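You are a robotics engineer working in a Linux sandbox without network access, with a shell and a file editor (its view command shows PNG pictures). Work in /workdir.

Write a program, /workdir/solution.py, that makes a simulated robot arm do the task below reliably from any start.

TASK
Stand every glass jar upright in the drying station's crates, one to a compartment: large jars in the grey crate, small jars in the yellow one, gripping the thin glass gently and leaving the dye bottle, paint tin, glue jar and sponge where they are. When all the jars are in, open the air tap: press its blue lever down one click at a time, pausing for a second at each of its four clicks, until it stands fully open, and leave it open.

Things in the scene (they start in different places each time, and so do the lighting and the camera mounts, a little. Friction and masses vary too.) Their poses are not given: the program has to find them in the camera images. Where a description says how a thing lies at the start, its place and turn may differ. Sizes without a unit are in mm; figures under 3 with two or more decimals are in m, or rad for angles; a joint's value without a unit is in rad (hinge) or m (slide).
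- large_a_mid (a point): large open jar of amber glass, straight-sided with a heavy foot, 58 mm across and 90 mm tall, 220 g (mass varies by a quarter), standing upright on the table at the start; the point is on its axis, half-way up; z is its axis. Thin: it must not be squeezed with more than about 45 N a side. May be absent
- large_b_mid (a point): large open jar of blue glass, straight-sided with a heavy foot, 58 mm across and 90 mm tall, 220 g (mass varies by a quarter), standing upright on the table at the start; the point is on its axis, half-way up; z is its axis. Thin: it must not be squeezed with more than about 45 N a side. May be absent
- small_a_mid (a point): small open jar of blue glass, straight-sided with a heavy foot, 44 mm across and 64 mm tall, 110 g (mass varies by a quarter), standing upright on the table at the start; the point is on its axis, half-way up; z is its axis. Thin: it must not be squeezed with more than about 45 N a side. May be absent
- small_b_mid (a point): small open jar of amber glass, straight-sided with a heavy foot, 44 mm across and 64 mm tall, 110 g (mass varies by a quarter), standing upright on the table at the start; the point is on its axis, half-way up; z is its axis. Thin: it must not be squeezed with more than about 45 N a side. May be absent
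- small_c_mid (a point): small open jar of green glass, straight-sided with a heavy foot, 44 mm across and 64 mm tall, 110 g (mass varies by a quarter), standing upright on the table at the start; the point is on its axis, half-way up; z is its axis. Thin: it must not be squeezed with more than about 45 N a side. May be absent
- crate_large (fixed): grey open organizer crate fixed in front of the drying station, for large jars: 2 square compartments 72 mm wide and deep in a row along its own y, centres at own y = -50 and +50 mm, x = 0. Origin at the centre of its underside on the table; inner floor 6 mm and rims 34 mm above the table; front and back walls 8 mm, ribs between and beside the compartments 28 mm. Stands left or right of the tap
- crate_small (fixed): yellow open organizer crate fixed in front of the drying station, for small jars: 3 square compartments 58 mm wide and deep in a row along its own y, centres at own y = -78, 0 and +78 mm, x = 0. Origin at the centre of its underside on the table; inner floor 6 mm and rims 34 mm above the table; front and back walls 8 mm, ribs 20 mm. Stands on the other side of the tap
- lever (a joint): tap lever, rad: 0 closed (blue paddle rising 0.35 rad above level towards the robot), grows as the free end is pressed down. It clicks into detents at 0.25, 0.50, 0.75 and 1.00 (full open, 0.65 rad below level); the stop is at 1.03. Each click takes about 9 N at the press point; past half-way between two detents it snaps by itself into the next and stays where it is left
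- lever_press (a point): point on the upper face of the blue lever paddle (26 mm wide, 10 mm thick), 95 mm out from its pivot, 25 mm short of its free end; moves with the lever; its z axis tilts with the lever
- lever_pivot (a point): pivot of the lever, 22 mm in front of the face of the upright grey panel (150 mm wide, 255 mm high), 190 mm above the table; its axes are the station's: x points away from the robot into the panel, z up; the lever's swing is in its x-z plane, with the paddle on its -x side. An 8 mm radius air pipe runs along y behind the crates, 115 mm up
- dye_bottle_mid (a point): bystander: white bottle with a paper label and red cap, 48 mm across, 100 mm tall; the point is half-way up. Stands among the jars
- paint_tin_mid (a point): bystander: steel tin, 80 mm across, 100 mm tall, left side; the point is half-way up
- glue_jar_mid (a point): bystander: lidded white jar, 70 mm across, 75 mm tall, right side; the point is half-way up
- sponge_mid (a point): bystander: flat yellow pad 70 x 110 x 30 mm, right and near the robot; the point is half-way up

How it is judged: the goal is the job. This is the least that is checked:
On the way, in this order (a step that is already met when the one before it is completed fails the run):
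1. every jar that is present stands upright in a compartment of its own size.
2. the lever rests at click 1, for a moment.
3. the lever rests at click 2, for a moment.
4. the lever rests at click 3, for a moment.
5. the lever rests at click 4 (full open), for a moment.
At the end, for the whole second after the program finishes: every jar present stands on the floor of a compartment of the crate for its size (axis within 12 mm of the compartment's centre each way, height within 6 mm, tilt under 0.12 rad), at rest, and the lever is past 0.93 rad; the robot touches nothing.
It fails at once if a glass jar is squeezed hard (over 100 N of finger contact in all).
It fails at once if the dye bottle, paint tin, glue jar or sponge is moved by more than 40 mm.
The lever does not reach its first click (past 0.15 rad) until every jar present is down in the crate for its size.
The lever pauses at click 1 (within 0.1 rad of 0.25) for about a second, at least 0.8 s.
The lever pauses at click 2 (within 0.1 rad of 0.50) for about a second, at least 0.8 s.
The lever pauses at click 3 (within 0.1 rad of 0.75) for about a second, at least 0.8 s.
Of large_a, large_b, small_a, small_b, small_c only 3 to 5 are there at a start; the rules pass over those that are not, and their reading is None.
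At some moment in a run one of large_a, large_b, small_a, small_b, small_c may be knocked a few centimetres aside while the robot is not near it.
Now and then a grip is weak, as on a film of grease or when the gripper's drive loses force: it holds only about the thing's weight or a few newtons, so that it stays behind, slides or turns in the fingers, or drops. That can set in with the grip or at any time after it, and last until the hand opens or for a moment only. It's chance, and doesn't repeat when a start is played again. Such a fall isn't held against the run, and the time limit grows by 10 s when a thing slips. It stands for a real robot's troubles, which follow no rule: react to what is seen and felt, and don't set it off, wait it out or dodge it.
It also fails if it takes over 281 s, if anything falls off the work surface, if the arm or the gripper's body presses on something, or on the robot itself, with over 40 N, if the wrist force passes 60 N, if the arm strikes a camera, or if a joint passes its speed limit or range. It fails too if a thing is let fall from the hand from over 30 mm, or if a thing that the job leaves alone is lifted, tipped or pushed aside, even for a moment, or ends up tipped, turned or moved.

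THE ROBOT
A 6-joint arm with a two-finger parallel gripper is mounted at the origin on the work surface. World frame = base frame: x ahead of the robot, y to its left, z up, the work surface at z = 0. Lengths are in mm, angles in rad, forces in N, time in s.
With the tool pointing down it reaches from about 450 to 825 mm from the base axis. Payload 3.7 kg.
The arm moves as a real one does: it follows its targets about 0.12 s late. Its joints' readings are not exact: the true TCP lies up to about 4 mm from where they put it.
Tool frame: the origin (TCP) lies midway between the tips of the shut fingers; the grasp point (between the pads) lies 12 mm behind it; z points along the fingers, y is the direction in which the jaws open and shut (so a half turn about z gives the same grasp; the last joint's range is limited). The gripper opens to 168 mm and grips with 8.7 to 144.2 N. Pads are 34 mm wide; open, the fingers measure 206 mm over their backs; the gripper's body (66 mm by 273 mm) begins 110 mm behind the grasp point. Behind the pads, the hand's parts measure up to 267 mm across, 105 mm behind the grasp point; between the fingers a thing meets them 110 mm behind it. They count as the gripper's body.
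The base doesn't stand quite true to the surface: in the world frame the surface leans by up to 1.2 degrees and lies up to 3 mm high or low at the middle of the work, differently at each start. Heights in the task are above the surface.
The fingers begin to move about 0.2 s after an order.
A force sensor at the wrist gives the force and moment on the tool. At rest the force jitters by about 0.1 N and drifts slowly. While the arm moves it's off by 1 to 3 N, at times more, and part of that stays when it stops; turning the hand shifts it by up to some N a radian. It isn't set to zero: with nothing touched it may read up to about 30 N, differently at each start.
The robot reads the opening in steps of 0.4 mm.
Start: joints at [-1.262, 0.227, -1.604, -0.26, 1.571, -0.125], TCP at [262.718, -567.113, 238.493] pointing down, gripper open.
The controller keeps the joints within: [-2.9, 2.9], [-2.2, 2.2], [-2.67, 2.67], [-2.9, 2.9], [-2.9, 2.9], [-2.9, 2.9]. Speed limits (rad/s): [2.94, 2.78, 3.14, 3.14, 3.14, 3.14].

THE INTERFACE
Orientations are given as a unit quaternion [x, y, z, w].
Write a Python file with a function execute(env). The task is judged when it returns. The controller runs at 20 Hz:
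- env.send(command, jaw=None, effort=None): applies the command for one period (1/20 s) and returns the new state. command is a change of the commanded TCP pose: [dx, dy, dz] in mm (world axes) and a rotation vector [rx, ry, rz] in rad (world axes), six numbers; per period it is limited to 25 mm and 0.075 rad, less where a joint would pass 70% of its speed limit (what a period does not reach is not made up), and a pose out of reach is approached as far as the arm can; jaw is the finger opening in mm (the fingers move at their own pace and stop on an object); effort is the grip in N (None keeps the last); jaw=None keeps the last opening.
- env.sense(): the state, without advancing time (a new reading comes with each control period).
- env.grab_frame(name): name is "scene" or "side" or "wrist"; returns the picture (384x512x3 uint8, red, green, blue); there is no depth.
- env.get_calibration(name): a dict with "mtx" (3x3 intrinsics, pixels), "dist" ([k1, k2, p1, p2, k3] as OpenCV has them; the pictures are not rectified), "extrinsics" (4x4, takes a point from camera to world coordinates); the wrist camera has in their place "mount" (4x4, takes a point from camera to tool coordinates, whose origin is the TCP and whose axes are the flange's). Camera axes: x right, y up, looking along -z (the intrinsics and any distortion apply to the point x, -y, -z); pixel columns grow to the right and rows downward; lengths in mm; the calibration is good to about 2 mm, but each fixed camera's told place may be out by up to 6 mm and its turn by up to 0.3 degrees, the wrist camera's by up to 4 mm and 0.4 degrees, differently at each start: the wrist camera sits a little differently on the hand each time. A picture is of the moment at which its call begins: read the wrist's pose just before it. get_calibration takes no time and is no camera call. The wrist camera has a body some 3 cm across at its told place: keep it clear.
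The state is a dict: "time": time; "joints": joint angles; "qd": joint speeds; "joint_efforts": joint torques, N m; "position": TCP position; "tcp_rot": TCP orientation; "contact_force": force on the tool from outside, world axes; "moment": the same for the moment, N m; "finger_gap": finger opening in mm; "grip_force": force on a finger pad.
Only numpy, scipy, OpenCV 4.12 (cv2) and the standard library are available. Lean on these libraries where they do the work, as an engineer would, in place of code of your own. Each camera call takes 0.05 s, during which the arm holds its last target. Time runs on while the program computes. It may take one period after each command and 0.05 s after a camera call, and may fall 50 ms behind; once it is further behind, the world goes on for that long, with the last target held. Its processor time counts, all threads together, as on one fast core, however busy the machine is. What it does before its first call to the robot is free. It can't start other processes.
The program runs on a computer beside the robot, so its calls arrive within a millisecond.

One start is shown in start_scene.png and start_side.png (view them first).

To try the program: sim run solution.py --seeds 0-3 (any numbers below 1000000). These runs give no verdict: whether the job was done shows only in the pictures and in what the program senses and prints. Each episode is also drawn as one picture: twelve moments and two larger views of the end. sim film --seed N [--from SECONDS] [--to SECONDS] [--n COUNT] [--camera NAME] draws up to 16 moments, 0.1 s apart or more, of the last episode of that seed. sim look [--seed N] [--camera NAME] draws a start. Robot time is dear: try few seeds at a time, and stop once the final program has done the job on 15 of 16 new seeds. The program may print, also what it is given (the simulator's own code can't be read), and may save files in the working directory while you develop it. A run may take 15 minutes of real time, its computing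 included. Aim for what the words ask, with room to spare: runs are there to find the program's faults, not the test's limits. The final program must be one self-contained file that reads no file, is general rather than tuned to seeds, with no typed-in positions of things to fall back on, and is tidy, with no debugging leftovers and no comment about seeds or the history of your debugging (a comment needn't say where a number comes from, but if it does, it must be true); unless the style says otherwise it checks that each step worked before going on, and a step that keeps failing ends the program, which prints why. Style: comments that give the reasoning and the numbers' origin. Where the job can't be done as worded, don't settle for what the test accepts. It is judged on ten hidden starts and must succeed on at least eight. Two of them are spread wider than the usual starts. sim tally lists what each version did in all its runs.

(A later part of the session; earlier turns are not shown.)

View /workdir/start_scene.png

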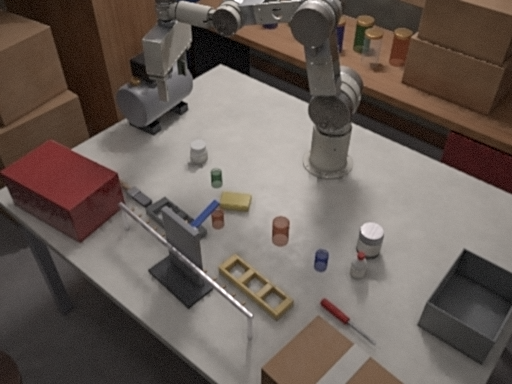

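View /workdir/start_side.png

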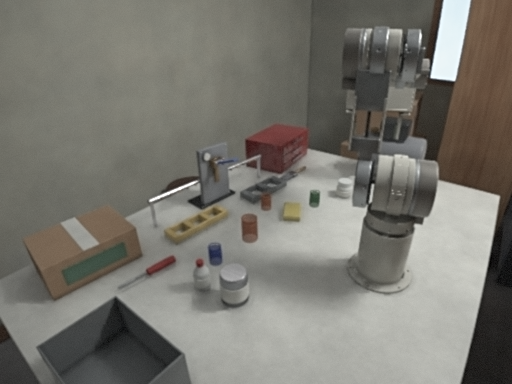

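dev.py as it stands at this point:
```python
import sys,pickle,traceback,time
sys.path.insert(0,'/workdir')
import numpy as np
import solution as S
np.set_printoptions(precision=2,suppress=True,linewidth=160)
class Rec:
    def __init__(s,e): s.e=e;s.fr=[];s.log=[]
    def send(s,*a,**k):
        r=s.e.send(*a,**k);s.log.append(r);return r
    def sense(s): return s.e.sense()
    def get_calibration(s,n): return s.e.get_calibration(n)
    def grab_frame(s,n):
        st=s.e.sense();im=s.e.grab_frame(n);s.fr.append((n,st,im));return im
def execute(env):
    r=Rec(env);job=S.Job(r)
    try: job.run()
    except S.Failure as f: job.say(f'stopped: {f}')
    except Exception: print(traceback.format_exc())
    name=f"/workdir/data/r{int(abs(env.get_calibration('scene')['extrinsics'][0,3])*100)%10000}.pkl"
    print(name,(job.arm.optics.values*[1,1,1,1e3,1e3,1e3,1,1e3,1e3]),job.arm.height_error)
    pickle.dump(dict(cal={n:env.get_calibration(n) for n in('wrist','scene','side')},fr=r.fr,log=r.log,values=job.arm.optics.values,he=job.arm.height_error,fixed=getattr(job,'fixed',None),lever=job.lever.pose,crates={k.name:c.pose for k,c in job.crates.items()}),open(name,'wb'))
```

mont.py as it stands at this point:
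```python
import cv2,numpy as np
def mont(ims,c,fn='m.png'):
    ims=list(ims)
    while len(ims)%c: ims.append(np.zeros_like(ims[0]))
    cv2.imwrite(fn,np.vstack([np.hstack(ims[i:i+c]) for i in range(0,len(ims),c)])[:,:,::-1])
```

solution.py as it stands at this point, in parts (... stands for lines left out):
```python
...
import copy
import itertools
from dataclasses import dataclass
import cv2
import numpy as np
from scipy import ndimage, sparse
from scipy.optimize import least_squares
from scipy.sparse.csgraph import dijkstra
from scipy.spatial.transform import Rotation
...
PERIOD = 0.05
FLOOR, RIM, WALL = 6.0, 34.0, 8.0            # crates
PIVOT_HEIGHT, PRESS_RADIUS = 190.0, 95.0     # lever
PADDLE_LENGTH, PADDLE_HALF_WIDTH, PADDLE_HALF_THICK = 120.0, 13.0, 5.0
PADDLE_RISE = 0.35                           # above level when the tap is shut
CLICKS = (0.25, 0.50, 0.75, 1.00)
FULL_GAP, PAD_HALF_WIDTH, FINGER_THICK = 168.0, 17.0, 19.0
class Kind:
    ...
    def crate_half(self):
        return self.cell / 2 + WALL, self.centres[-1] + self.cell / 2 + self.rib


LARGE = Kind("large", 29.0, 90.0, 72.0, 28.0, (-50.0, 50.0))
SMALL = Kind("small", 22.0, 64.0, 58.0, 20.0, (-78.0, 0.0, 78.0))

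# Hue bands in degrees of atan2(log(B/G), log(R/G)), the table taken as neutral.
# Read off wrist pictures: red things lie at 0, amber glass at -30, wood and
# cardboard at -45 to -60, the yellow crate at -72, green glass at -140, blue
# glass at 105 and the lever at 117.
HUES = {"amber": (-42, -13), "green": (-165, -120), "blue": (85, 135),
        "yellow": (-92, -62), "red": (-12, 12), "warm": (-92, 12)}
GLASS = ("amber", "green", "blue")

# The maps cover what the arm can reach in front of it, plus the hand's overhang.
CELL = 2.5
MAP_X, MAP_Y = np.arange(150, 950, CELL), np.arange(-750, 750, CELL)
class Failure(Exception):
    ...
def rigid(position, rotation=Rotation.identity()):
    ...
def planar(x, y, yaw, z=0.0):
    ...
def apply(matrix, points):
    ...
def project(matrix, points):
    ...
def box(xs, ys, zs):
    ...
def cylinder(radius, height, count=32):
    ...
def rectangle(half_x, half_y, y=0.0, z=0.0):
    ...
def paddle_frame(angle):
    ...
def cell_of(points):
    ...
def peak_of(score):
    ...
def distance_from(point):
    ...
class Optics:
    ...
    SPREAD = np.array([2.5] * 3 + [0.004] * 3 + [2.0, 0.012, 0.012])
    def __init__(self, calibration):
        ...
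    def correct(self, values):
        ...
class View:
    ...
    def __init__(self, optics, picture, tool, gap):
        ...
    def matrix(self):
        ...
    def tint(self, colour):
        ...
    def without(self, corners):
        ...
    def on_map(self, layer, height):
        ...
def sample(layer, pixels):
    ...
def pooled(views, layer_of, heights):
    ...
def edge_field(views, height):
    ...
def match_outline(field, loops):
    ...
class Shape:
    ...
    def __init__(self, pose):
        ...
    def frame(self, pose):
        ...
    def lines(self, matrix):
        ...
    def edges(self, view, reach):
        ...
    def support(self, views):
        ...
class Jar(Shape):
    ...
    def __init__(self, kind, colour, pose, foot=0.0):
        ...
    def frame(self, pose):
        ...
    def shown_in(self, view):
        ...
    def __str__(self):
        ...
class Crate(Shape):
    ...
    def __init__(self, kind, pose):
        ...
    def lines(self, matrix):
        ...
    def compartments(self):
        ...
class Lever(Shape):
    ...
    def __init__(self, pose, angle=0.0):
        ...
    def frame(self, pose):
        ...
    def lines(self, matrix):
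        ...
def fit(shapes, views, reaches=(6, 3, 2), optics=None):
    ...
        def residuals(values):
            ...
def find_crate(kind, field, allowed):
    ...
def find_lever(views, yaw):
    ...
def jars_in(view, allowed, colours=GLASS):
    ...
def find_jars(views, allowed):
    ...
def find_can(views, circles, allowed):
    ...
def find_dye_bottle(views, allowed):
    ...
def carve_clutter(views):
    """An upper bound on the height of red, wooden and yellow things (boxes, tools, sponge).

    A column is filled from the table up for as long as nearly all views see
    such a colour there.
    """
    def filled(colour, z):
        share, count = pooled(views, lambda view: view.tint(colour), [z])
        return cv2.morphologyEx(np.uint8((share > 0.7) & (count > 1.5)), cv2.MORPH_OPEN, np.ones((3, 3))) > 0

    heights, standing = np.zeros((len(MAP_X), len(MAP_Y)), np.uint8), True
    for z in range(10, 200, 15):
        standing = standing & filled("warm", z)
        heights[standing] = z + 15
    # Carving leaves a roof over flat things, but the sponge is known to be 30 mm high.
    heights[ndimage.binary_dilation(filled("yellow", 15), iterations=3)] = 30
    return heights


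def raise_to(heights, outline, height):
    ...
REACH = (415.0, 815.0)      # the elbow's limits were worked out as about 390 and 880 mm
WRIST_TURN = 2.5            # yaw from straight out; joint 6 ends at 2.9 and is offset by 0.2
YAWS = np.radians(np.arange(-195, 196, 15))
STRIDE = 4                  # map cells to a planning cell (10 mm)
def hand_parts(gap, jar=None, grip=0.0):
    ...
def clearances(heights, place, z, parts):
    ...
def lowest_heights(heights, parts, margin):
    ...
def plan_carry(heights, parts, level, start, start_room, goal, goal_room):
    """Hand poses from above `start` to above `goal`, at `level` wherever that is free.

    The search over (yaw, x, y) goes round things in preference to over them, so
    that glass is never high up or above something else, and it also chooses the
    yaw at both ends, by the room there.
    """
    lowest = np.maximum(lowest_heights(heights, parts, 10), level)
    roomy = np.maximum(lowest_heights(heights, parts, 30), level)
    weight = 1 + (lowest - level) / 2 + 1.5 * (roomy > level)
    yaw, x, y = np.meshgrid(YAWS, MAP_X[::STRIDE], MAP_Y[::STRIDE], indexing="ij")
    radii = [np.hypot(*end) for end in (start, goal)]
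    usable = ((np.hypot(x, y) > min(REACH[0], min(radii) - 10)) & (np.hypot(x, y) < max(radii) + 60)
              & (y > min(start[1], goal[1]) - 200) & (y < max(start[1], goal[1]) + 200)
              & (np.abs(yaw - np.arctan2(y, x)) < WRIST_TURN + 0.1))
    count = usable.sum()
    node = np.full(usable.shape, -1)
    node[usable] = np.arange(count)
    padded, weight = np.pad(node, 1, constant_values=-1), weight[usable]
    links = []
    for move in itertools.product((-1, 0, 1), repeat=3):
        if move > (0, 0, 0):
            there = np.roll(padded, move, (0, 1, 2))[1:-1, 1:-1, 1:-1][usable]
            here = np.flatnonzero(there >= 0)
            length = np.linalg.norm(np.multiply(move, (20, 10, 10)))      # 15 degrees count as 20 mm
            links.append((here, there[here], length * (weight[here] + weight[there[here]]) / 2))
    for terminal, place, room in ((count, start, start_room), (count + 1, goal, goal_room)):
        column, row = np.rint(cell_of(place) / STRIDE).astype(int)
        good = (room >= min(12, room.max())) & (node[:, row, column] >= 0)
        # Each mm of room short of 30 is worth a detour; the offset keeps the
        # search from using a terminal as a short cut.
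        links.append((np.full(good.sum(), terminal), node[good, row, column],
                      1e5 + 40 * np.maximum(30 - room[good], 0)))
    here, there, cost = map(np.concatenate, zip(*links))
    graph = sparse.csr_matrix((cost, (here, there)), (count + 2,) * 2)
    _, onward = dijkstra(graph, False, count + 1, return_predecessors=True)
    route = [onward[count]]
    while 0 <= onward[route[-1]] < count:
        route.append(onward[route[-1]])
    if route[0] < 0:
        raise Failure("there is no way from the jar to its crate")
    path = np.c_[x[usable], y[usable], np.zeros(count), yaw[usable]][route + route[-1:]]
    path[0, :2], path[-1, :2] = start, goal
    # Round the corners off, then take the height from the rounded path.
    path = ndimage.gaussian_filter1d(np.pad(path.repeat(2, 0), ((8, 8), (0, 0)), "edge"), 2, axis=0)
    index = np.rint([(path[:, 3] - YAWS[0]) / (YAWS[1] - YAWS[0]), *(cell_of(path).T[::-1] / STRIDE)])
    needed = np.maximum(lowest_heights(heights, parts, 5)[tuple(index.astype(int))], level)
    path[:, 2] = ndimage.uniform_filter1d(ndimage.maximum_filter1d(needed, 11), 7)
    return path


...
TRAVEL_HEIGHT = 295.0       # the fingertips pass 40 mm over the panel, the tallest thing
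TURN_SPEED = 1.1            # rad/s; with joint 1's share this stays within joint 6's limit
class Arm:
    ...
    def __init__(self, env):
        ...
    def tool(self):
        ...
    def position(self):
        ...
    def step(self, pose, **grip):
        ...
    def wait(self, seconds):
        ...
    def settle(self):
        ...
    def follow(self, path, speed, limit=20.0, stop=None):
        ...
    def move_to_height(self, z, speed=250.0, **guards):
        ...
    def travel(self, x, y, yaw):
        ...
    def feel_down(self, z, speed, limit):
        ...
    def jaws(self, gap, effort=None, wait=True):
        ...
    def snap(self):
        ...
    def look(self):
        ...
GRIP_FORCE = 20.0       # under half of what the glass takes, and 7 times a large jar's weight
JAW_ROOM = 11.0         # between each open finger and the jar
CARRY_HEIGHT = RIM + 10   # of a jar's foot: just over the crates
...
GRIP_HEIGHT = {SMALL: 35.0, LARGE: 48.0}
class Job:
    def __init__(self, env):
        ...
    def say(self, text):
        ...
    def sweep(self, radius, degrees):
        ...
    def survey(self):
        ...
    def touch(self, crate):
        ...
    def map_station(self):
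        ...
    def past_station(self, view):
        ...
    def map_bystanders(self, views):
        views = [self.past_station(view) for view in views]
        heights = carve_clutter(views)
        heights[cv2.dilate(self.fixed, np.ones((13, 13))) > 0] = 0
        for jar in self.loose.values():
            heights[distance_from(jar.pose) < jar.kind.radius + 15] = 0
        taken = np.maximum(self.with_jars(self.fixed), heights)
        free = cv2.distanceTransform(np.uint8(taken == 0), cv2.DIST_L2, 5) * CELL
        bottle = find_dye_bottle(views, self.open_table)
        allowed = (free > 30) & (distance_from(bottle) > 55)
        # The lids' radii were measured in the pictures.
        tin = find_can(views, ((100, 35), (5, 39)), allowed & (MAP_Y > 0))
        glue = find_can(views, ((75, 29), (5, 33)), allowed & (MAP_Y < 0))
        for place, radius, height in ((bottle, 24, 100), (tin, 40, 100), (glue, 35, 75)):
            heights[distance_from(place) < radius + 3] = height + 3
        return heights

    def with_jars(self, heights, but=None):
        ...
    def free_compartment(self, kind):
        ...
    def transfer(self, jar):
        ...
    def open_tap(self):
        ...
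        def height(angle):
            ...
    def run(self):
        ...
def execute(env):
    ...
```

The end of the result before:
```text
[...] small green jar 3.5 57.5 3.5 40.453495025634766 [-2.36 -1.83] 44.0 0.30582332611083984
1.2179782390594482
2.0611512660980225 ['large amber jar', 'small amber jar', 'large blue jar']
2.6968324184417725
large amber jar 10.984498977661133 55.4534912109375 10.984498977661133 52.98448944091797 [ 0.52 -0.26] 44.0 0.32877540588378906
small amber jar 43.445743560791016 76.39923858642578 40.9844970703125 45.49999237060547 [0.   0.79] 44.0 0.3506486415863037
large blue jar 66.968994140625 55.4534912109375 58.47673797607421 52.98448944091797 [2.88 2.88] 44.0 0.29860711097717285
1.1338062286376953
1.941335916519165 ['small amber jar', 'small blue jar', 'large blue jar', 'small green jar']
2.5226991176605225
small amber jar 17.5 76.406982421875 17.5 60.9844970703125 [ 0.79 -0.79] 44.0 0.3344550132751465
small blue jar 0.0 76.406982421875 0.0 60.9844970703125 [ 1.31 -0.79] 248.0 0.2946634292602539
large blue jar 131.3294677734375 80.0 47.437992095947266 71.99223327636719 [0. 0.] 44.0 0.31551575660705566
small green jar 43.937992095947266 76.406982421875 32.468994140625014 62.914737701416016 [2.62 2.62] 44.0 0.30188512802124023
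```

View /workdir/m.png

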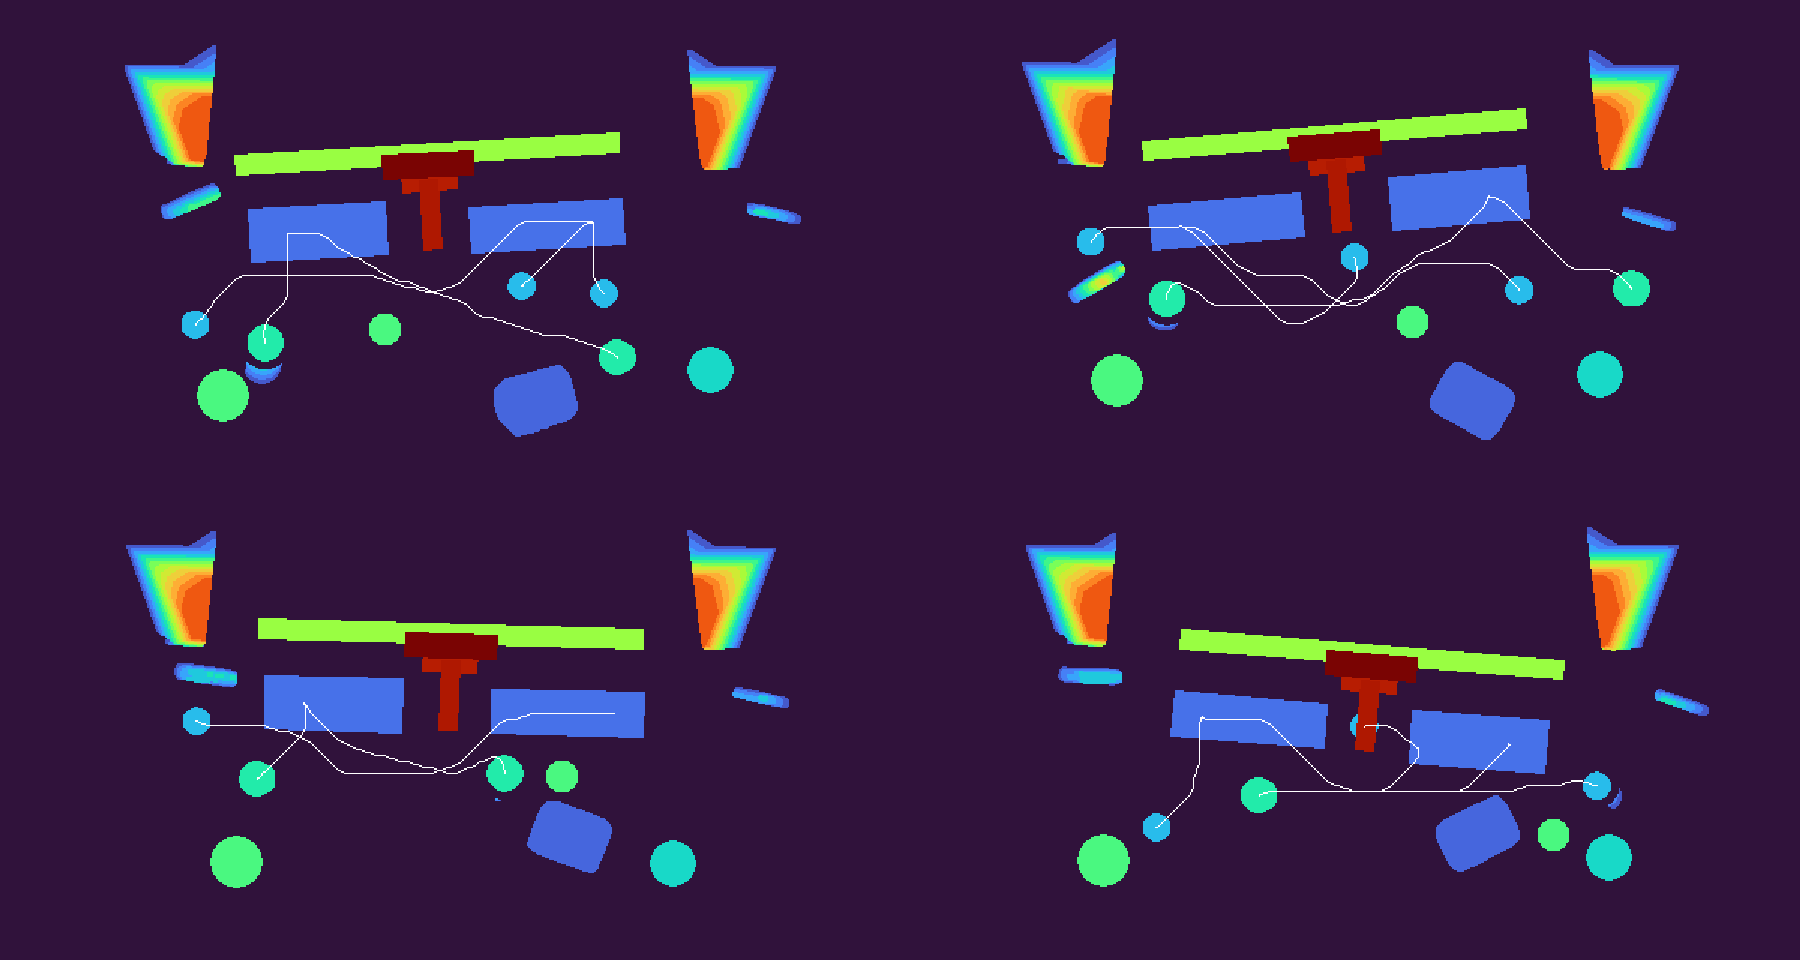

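```bash
cd /workdir; python3 - <<'E'
s=open('solution.py').read()
s=s.replace('''        heights = carve_clutter(views)
        heights[cv2.dilate(self.fixed, np.ones((13, 13))) > 0] = 0
        for jar in self.loose.values():
            heights[distance_from(jar.pose) < jar.kind.radius + 15] = 0
''','''        heights = carve_clutter(views)
        heights[cv2.dilate(self.fixed, np.ones((13, 13))) > 0] = 0
''')
s=s.replace('''        standing = standing & filled("warm", z)
''','''        standing = standing & filled(("red", "wood"), z)
''').replace('filled("yellow", 15)','filled(("yellow",), 15)').replace("def filled(colour, z)","def filled(colours, z)").replace('''pooled(views, lambda view: view.tint(colour), [z])
        return cv2.morph''','''pooled(views, lambda view: sum(map(view.tint, colours)), [z])
        return cv2.morph''').replace('"warm": (-92, 12)','"wood": (-68, -38)')
s=s.replace('''    weight = 1 + (lowest - level) / 2 + 1.5 * (roomy > level)
''','''    over_something = cv2.dilate(heights, cv2.getStructuringElement(cv2.MORPH_ELLIPSE, (25, 25)))[::STRIDE, ::STRIDE] > 0
    weight = 1 + (lowest - level) / 2 + 1.5 * (roomy > level) + 2 * over_something
''')
open('solution.py','w').write(s)
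E
time sim run dev.py --seeds 0
```

```text
seed 0: ran (141.41 s, 5.21 s of it while the program computed)
  peaks (forces smoothed over 0.04 s; joint_speed as a share of its limit): {'wrist_N': 46.55, 'joint_speed': 0.39}
  printed:
      35.8 s  found large amber jar, small blue jar, small amber jar, large blue jar, small green jar
      39.5 s  large amber jar [ 478.59 -141.45] room 40.0 30.0 yaw [1.57 1.57] top 44.0
      43.1 s  shift [0.54 2.2 ]
      46.9 s  True gap 57.565 19.996469020843506 [-2.13  0.61  7.96] [-0.35 -0.05 -1.66]
      50.3 s  True touch 1.666952393469586 gap 57.565
      55.3 s  small amber jar [460.01 106.48] room 27.461246490478516 46.47674560546875 yaw [2.09 1.83] top 44.0
      58.9 s  shift [-0.02  1.85]
      62.8 s  True gap 43.67 19.995466768741608 [-2.02 -0.11  7.5 ] [-0.43 -0.17 -1.21]
      67.3 s  True touch 1.9963397732422692 gap 43.67
      72.9 s  small green jar [430.31  14.96] room 35.4844970703125 31.968997955322266 yaw [2.09 1.83] top 44.0
      76.7 s  shift [0.08 1.65]
      80.6 s  True gap 43.67 19.99771535396576 [-1.78  0.09  7.5 ] [ 0.19  0.13 -1.05]
      85.1 s  True touch 2.010897801912094 gap 43.67
      91.1 s  small blue jar [ 484.22 -220.53] room 33.4844970703125 31.968997955322266 yaw [0.26 1.83] top 44.0
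      93.6 s  shift [0.5  0.44]
      97.5 s  True gap 43.67 19.99041348695755 [-1.16  0.36  7.49] [ 0.26 -0.01 -1.39]
     104.6 s  True touch 2.448081149464315 gap 43.67
     109.6 s  large blue jar [364.84 331.98] room 40.0 39.468994140624986 yaw [0.   1.31] top 44.0
     112.2 s  shift [0.05 0.64]
     116.4 s  True gap 0.397 0.0 [0.11 0.08 0.22] [ 0.1  -0.16  0.1 ]
     123.9 s  True touch None gap 0.397
    /workdir/data/r7651.pkl [-0.26 -0.94 -0.2   8.1   3.45 10.2   2.24 10.22  4.41] -2.1607559216626733
seed 0 drawn, picture: /workdir/pics/film_8_0.png
1 run

real	1m31.200s
user	0m0.033s
sys	0m0.000s
```

View /workdir/pics/film_8_0.png

```bash
cd /workdir; cat > show.py <<'E'
import sys,pickle
from mont import *
d=pickle.load(open(sys.argv[1],'rb'));t0,t1=map(float,sys.argv[2:4]);n=int(sys.argv[4]) if len(sys.argv)>4 else 16
fr=[f for f in d['fr'] if t0<=f[1]['time']<=t1]
fr=[fr[i] for i in np.unique(np.linspace(0,len(fr)-1,n).astype(int))]
mont([cv2.putText(im[:310].copy(),f"{s['time']:.1f} z{s['position'][2]:.0f} g{s['finger_gap']:.0f}",(5,20),0,.6,(0,255,255),2) for _,s,im in fr],4)
E
cat > logs.py <<'E'
import sys,pickle,numpy as np
np.set_printoptions(precision=1,suppress=True,linewidth=160)
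d=pickle.load(open(sys.argv[1],'rb'));t0,t1=map(float,sys.argv[2:4]);n=int(sys.argv[4]) if len(sys.argv)>4 else 1
for s in [s for s in d['log'] if t0<=s['time']<=t1][::n]: print(f"{s['time']:.2f}",s['position'],s['contact_force'],round(s['finger_gap'],1),round(s['grip_force'],1))
E
python3 show.py data/r7651.pkl 108 141 24; python3 logs.py data/r7651.pkl 33 35 2;echo; python3 logs.py data/r7651.pkl 43 50.5 3; echo; python3 logs.py data/r7651.pkl 112 116 3;echo; python3 logs.py data/r7651.pkl 131 139 2
```

View /workdir/m.png

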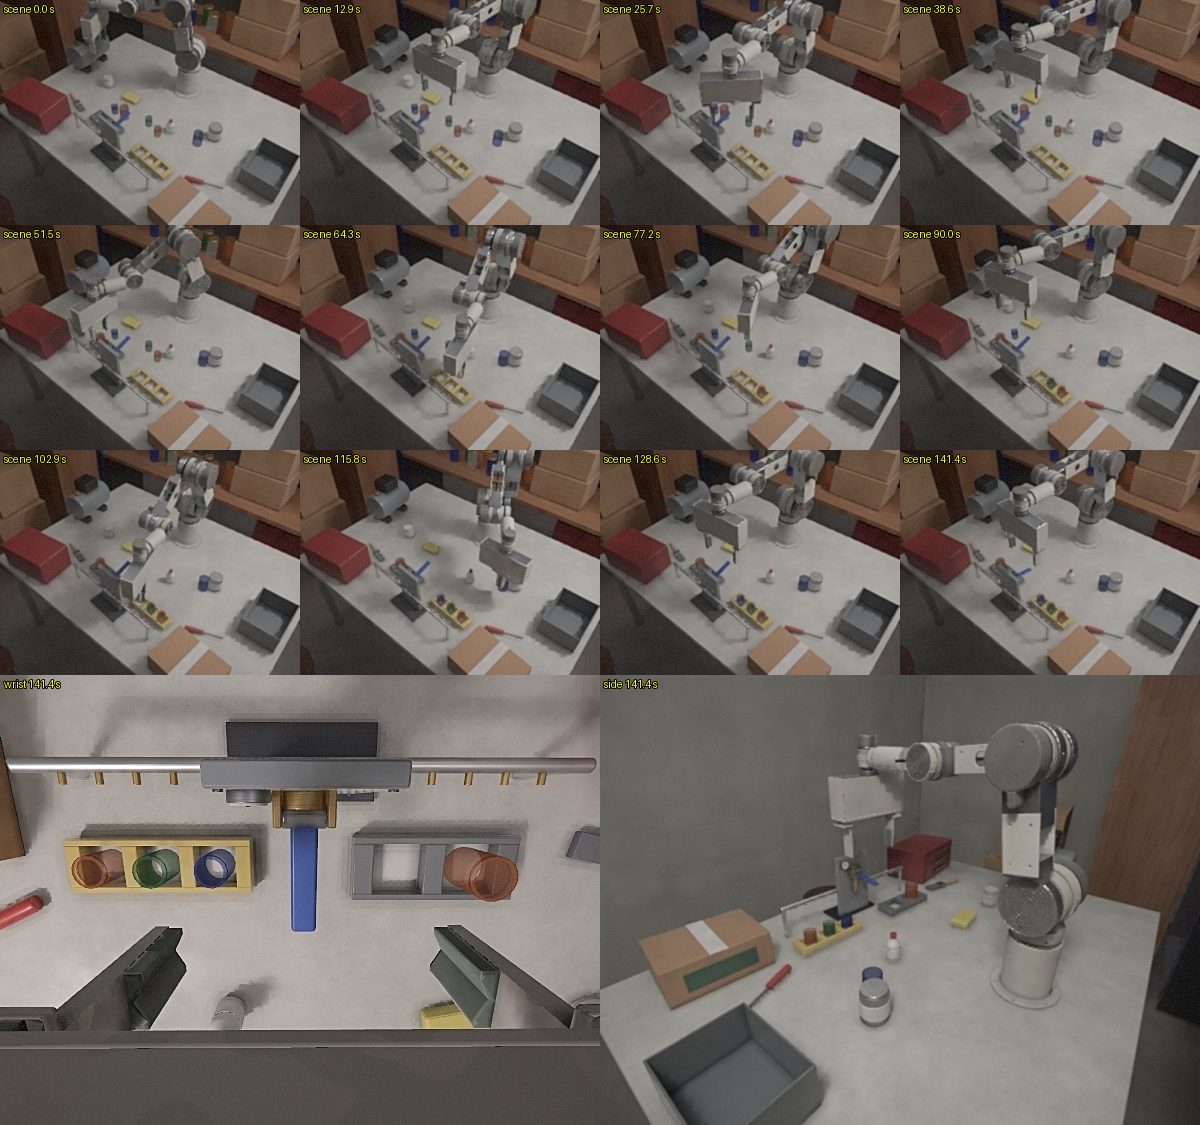

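```text
33.00 [647.2 243.4  52.4] [ 1.4  2.4 -7.7] 0.4 0.0
33.10 [647.4 243.5  51.8] [ 1.6  2.8 -7.6] 0.4 0.0
33.20 [647.3 243.5  50.6] [ 2.   2.7 -8. ] 0.4 0.0
33.30 [647.1 243.3  49.2] [ 1.9  2.7 -8.1] 0.4 0.0
33.40 [646.9 243.2  48.1] [ 1.8  2.6 -8. ] 0.4 0.0
33.50 [646.8 243.2  47.3] [ 1.8  2.8 -8. ] 0.4 0.0
33.60 [646.8 243.2  46.4] [ 2.   2.4 -8.2] 0.4 0.0
33.70 [646.8 243.1  45.6] [ 1.9  2.6 -8. ] 0.4 0.0
33.80 [646.8 243.1  44.8] [ 2.1  2.4 -7.9] 0.4 0.0
33.90 [646.8 243.2  44. ] [ 1.9  2.3 -7.8] 0.4 0.0
34.00 [646.8 243.1  43.2] [ 1.9  2.3 -7.8] 0.4 0.0
34.10 [646.8 243.2  42.4] [ 1.8  2.4 -7.9] 0.4 0.0
34.20 [646.7 243.1  41.6] [ 1.8  2.4 -8.2] 0.4 0.0
34.30 [646.8 243.1  40.8] [ 1.7  2.5 -8.1] 0.4 0.0
34.40 [646.7 243.1  40. ] [ 1.9  2.4 -8.1] 0.4 0.0
34.50 [646.7 243.1  39.3] [ 1.9  2.5 -7.9] 0.4 0.0
34.60 [646.8 243.1  38.5] [ 1.7  2.3 -7.8] 0.4 0.0
34.70 [646.7 243.1  37.7] [ 1.7  2.5 -7.8] 0.4 0.0
34.80 [646.7 243.1  36.9] [ 1.8  2.7 -8. ] 0.4 0.0
34.90 [646.9 243.1  36.4] [-18.4  -2.8  16.9] 0.4 12.1
35.00 [646.9 243.2  36.4] [-15.2  -1.9  10.9] 0.4 9.7

43.03 [ 479.  -143.4  134.7] [ 1.6  2.9 -7.7] 110.0 0.0
43.23 [ 479.5 -143.4  135.8] [ 1.5  2.7 -8.1] 110.0 0.0
43.38 [ 479.6 -143.4  135.9] [ 1.5  2.8 -8.2] 110.0 0.0
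43.53 [ 479.5 -143.3  135.5] [ 1.5  2.6 -8.2] 92.9 0.0
43.68 [ 479.4 -143.3  135.2] [ 1.4  2.6 -8.1] 80.6 0.0
43.83 [ 479.4 -143.3  135.1] [ 1.5  2.7 -8.1] 80.2 0.0
43.98 [ 480.6 -143.4  134.3] [ 1.8  2.  -5.9] 80.2 0.0
44.13 [ 480.9 -141.4  120.7] [ 1.6  3.6 -7.6] 80.2 0.0
44.28 [ 479.9 -140.5  101.5] [ 2.2  3.1 -9. ] 80.2 0.0
44.43 [ 479.7 -140.4   84. ] [ 1.1  3.9 -8.3] 80.2 0.0
44.58 [ 479.7 -140.3   66.7] [ 1.9  2.5 -7.9] 80.2 0.0
44.73 [ 478.5 -139.6   50. ] [  1.7   2.2 -10.2] 80.2 0.0
44.88 [ 478.3 -139.5   46.1] [ 1.9  2.6 -8.6] 80.2 0.0
45.03 [ 479.8 -140.2   48.8] [ 1.6  2.6 -7.4] 80.2 0.0
45.18 [ 479.9 -140.3   48.9] [ 1.6  2.5 -8.2] 80.2 0.0
45.33 [ 479.8 -140.2   48.8] [ 1.7  2.6 -8.3] 63.1 0.0
45.48 [ 479.9 -140.2   48.6] [-0.2  3.2 -0.3] 57.6 20.0
45.63 [ 479.9 -140.3   48.6] [-0.2  3.4 -0.4] 57.6 20.0
45.78 [ 479.9 -140.2   48.6] [-0.3  3.3 -0.5] 57.6 20.0
45.98 [ 478.9 -139.7   48.8] [  2.    2.1 -11.3] 57.6 20.0
46.13 [ 477.8 -139.2   59.1] [  1.3   2.8 -10.5] 57.6 20.0
46.28 [ 479.6 -140.1   76.3] [  2.2   2.  -10.2] 57.6 20.0
46.43 [ 480.3 -140.4   90.1] [ 1.9  3.4 -9.4] 57.6 20.0
46.58 [ 480.3 -140.5   93. ] [ 1.8  2.3 -9.6] 57.6 20.0
46.73 [ 479.4 -140.1   91.3] [  1.3   2.7 -10.1] 57.6 20.0
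46.88 [ 479.3 -140.2   91.1] [  1.6   2.7 -10. ] 57.6 20.0
47.13 [ 479.2 -141.5   91.4] [ 1.1  2.3 -9.9] 57.6 20.0
47.28 [ 486.7 -139.6   93.8] [-0.8  1.9 -9.5] 57.6 20.0
47.43 [ 508.3 -134.8   93.7] [ 2.3  4.7 -9.5] 57.6 20.0
47.58 [ 529.2 -142.7   91.8] [ 1.6  2.6 -9.7] 57.6 20.0
47.78 [ 552.  -161.4   91. ] [ 3.7  1.7 -9.5] 57.6 20.0
47.93 [ 564.3 -173.6   91.6] [ 2.   3.8 -9.4] 57.6 20.0
48.08 [ 581.2 -190.4   91.7] [  1.5   2.9 -10.5] 57.6 20.0
48.23 [ 595.6 -208.1   90.4] [  2.5   2.4 -10.2] 57.6 20.0
48.43 [ 597.3 -226.6   88.8] [  1.2   1.  -11.3] 57.6 20.0
48.58 [ 597.3 -227.5   91.8] [ 1.3  2.6 -9.3] 57.6 20.0
48.78 [ 597.3 -227.    91.6] [ 1.2  3.  -9.9] 57.6 20.0
48.93 [ 597.5 -227.1   86.5] [ 2.   2.1 -9.5] 57.6 20.0
49.08 [ 596.5 -226.6   77.3] [ 1.7  1.9 -9.9] 57.6 20.0
49.23 [ 596.7 -226.7   70.4] [ 1.   3.2 -9.9] 57.6 20.0
49.38 [ 596.8 -226.7   63.6] [ 1.7  2.4 -9.6] 57.6 20.0
49.53 [ 596.1 -226.4   58.6] [  1.2   2.6 -10.7] 57.6 20.0
49.68 [ 596.5 -226.5   58.9] [ 1.4  2.7 -9.8] 57.6 20.0
49.83 [ 597.3 -226.9   59.5] [ 1.7  2.5 -9.5] 57.6 20.0
49.98 [ 597.2 -226.8   57.7] [ 1.5  2.6 -9.8] 57.6 20.0
50.13 [ 596.8 -226.7   55.1] [  1.6   2.9 -10. ] 57.6 20.0
50.28 [ 596.9 -226.7   53.4] [-1.7  3.3 -2.2] 57.6 20.0
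50.48 [ 596.8 -226.6   53.5] [ 1.6  2.7 -9.1] 57.6 20.0

112.02 [364.4 329.1 138.3] [ 1.   4.2 -9.6] 110.0 0.0
112.17 [365.7 330.1 140.7] [ 1.4  4.5 -7.5] 110.0 0.0
112.37 [365.8 330.3 141.2] [ 1.3  4.5 -8. ] 110.0 0.0
112.52 [365.9 330.3 141.2] [ 1.4  4.5 -8. ] 106.8 0.0
112.67 [365.8 330.2 140.8] [ 1.2  4.4 -8.1] 85.8 0.0
112.82 [365.7 330.2 140.5] [ 1.3  4.5 -8.1] 80.2 0.0
112.97 [365.7 330.2 140.4] [ 1.   4.3 -8.3] 80.2 0.0
113.12 [367.2 331.5 137. ] [ 1.   4.3 -6.5] 80.2 0.0
113.27 [366.1 331.4 119.3] [ 1.6  4.8 -7.5] 80.2 0.0
113.42 [365.5 331.2 100.9] [ 1.2  4.6 -8.9] 80.2 0.0
113.57 [365.5 331.5  83.6] [ 1.3  4.9 -7.5] 80.2 0.0
113.72 [365.5 331.6  66.2] [ 1.6  5.3 -8.3] 80.2 0.0
113.87 [363.6 330.6  51.9] [  1.5   4.5 -10.5] 80.2 0.0
114.02 [364.8 331.4  52.6] [ 0.9  4.5 -8.4] 80.2 0.0
114.17 [365.7 331.9  54.3] [ 1.3  4.5 -7.7] 80.2 0.0
114.32 [365.7 332.   54.4] [ 1.3  4.4 -7.9] 76.6 0.0
114.47 [365.5 331.9  54. ] [ 1.3  4.5 -8. ] 55.6 0.0
114.62 [365.3 331.8  53.5] [ 1.4  4.5 -8.3] 32.2 0.0
114.77 [365.2 331.7  53.4] [ 1.4  4.5 -8. ] 8.7 0.0
114.92 [365.2 331.7  53.4] [ 1.3  4.6 -8.1] 0.4 0.0
115.07 [365.3 331.7  53.4] [ 1.4  4.6 -8. ] 0.4 0.0
115.22 [365.2 331.7  53.4] [ 1.3  4.6 -8.1] 0.4 0.0
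115.42 [365.2 331.7  53.3] [ 1.4  4.6 -8. ] 0.4 0.0
115.57 [363.3 330.4  55.2] [  1.    4.2 -10. ] 0.4 0.0
115.72 [364.6 331.3  70.8] [ 1.4  3.8 -8.3] 0.4 0.0
115.87 [365.2 331.7  86.8] [ 0.5  4.5 -8.4] 0.4 0.0

131.02 [617.1   4.7 284.1] [ 0.7  5.2 -7.3] 0.4 0.0
131.12 [616.6   4.9 273.7] [ 0.8  4.4 -8. ] 0.4 0.0
131.22 [616.6   5.  264. ] [ 1.2  4.2 -8.4] 0.4 0.0
131.32 [616.7   5.1 254.9] [ 1.3  4.7 -7.6] 0.4 0.0
131.42 [616.6   5.2 246. ] [ 1.5  4.5 -8. ] 0.4 0.0
131.52 [616.    5.3 240. ] [ 1.5  4.6 -9.3] 0.4 0.0
131.62 [616.5   5.2 239.7] [ 1.4  4.9 -7.6] 0.4 0.0
131.72 [616.7   5.2 239.8] [ 1.3  4.9 -8. ] 0.4 0.0
131.82 [617.3   5.2 239.9] [ 1.5  4.8 -7.5] 0.4 0.0
131.92 [617.2   5.1 237.4] [ 1.4  4.5 -7.7] 0.4 0.0
132.02 [616.8   5.3 233. ] [ 1.7  4.9 -7.8] 0.4 0.0
132.12 [617.3   5.3 229.6] [-5.6  5.2  7.9] 0.4 6.2
132.22 [618.    5.3 227.2] [-9.4  5.3 15.1] 0.4 9.2
132.32 [618.5   5.3 224.4] [-13.8   5.8  21.7] 0.4 12.0
132.42 [618.4   5.3 221.3] [-17.7   6.   24.1] 0.4 13.1
132.52 [617.7   5.4 219.2] [-10.7   5.6  11.2] 0.4 7.9
132.62 [617.2   5.5 218.2] [-5.4  4.7  2.5] 0.4 4.4
132.72 [616.9   5.5 217.5] [-2.   4.6 -2.4] 0.4 2.4
132.82 [616.8   5.5 217. ] [-0.5  4.6 -5.1] 0.4 1.2
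132.92 [616.6   5.6 216.7] [ 0.4  4.6 -6.8] 0.4 0.5
133.02 [616.6   5.6 216.6] [ 1.2  4.8 -8. ] 0.4 0.0
133.12 [616.6   5.6 216.5] [ 1.3  4.7 -8. ] 0.4 0.0
133.22 [616.6   5.6 216.5] [ 1.2  4.8 -7.9] 0.4 0.0
133.32 [616.5   5.5 216.5] [ 1.3  4.7 -8. ] 0.4 0.0
133.47 [616.5   5.6 216.3] [ 1.4  4.7 -7.8] 0.4 0.0
133.57 [616.7   5.5 214.4] [ 1.5  4.8 -7.3] 0.4 0.0
133.67 [616.8   5.5 210.8] [-9.9  5.9  7.9] 0.4 6.9
133.77 [616.9   5.5 207.5] [-12.9   6.7  11.3] 0.4 8.6
133.87 [616.9   5.5 204. ] [-18.8   7.6  18.3] 0.4 12.0
133.97 [616.6   5.6 200.6] [-22.2   8.5  19.9] 0.4 13.4
134.07 [616.3   5.6 199. ] [-12.5   7.6   7.3] 0.4 7.6
134.17 [616.2   5.6 198.4] [-8.7  7.2  2.4] 0.4 5.1
134.27 [616.3   5.7 198.3] [-6.6  6.8  0.5] 0.4 4.2
134.37 [616.2   5.6 198.2] [-6.5  6.7  0.4] 0.4 4.1
134.47 [616.2   5.6 198.2] [-6.4  6.8  0.3] 0.4 4.0
134.57 [616.3   5.7 198.3] [-6.3  6.7  0.4] 0.4 4.0
134.67 [616.2   5.7 198.2] [-6.4  6.8  0.2] 0.4 4.0
134.77 [616.2   5.7 198.2] [-6.5  6.8  0.3] 0.4 4.0
134.87 [616.2   5.6 198.2] [-6.4  6.7  0.2] 0.4 4.0
135.02 [616.4   5.7 198.2] [-7.   6.5  2. ] 0.4 4.7
135.12 [616.7   5.6 196.7] [-22.6   8.   17.9] 0.4 12.5
135.22 [616.6   5.7 193.6] [-26.4   8.   25.9] 0.4 17.2
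135.32 [616.5   5.7 191.4] [-19.3   7.4  14. ] 0.4 11.8
135.42 [616.3   5.7 190.1] [-5.6  6.3 -0.7] 0.4 3.9
135.52 [616.2   5.7 189.4] [ 0.9  5.2 -7.5] 0.4 0.3
135.62 [616.2   5.7 189.2] [ 1.2  4.8 -8.1] 0.4 0.0
135.72 [616.2   5.7 189.2] [ 1.3  4.8 -8. ] 0.4 0.0
135.82 [616.2   5.7 189.2] [ 1.3  4.8 -7.9] 0.4 0.0
135.92 [616.2   5.7 189.2] [ 1.3  4.9 -7.9] 0.4 0.0
136.02 [616.2   5.7 189.2] [ 1.3  4.9 -7.9] 0.4 0.0
136.12 [616.2   5.7 189.2] [ 1.3  4.9 -7.9] 0.4 0.0
136.27 [616.2   5.7 189.2] [ 1.2  4.9 -8.1] 0.4 0.0
136.37 [617.1   5.6 189.3] [ 1.2  4.9 -7.2] 0.4 0.0
136.47 [617.2   5.6 186.2] [ 1.9  4.8 -7.5] 0.4 0.0
136.57 [617.6   5.6 183.1] [-25.    6.5  27. ] 0.4 19.4
136.67 [617.8   5.6 180.8] [-25.1   5.8  28.2] 0.4 20.4
136.77 [617.8   5.6 179.6] [-12.6   5.2  14.8] 0.4 12.7
136.87 [617.8   5.6 179.1] [-6.   4.7  8.3] 0.4 8.8
136.97 [617.8   5.6 178.9] [-3.   4.4  5.1] 0.4 6.9
137.07 [617.8   5.6 178.7] [-1.5  4.4  3.5] 0.4 5.9
137.17 [617.8   5.6 178.7] [-0.6  4.4  2.6] 0.4 5.4
137.27 [617.8   5.6 178.6] [-0.1  4.3  2.2] 0.4 5.1
137.37 [617.8   5.6 178.6] [0.1 4.2 1.9] 0.4 5.0
137.47 [617.7   5.6 178.6] [0.3 4.3 1.7] 0.4 4.9
137.57 [617.8   5.6 178.6] [0.5 4.2 1.6] 0.4 4.8
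137.72 [617.7   5.6 178.6] [3.8 3.9 1.8] 0.4 4.8
137.82 [615.2   5.9 180. ] [  0.7   4.8 -10.9] 0.4 0.0
137.92 [614.4   6.  191.3] [  1.1   5.6 -10. ] 0.4 0.0
138.02 [615.2   5.9 212.6] [ 0.6  3.7 -9.4] 0.4 0.0
138.12 [616.4   5.8 237.9] [ 0.3  4.9 -8.3] 0.4 0.0
138.22 [617.    5.6 262.3] [ 1.4  4.7 -6.9] 0.4 0.0
138.32 [617.6   5.4 281.7] [ 1.3  4.7 -6.5] 0.4 0.0
138.42 [617.8   5.3 292.5] [ 1.5  5.5 -6.3] 0.4 0.0
138.52 [617.3   5.1 295.1] [ 1.6  4.7 -7.6] 0.4 0.0
138.62 [616.5   5.  294.6] [ 1.5  4.6 -8.3] 4.0 0.0
138.72 [616.5   4.8 294.6] [ 1.4  4.7 -8.1] 17.5 0.0
138.82 [616.7   4.7 295.1] [ 1.5  4.6 -8. ] 32.6 0.0
138.92 [616.8   4.6 295.2] [ 1.4  4.7 -8.1] 48.4 0.0
```

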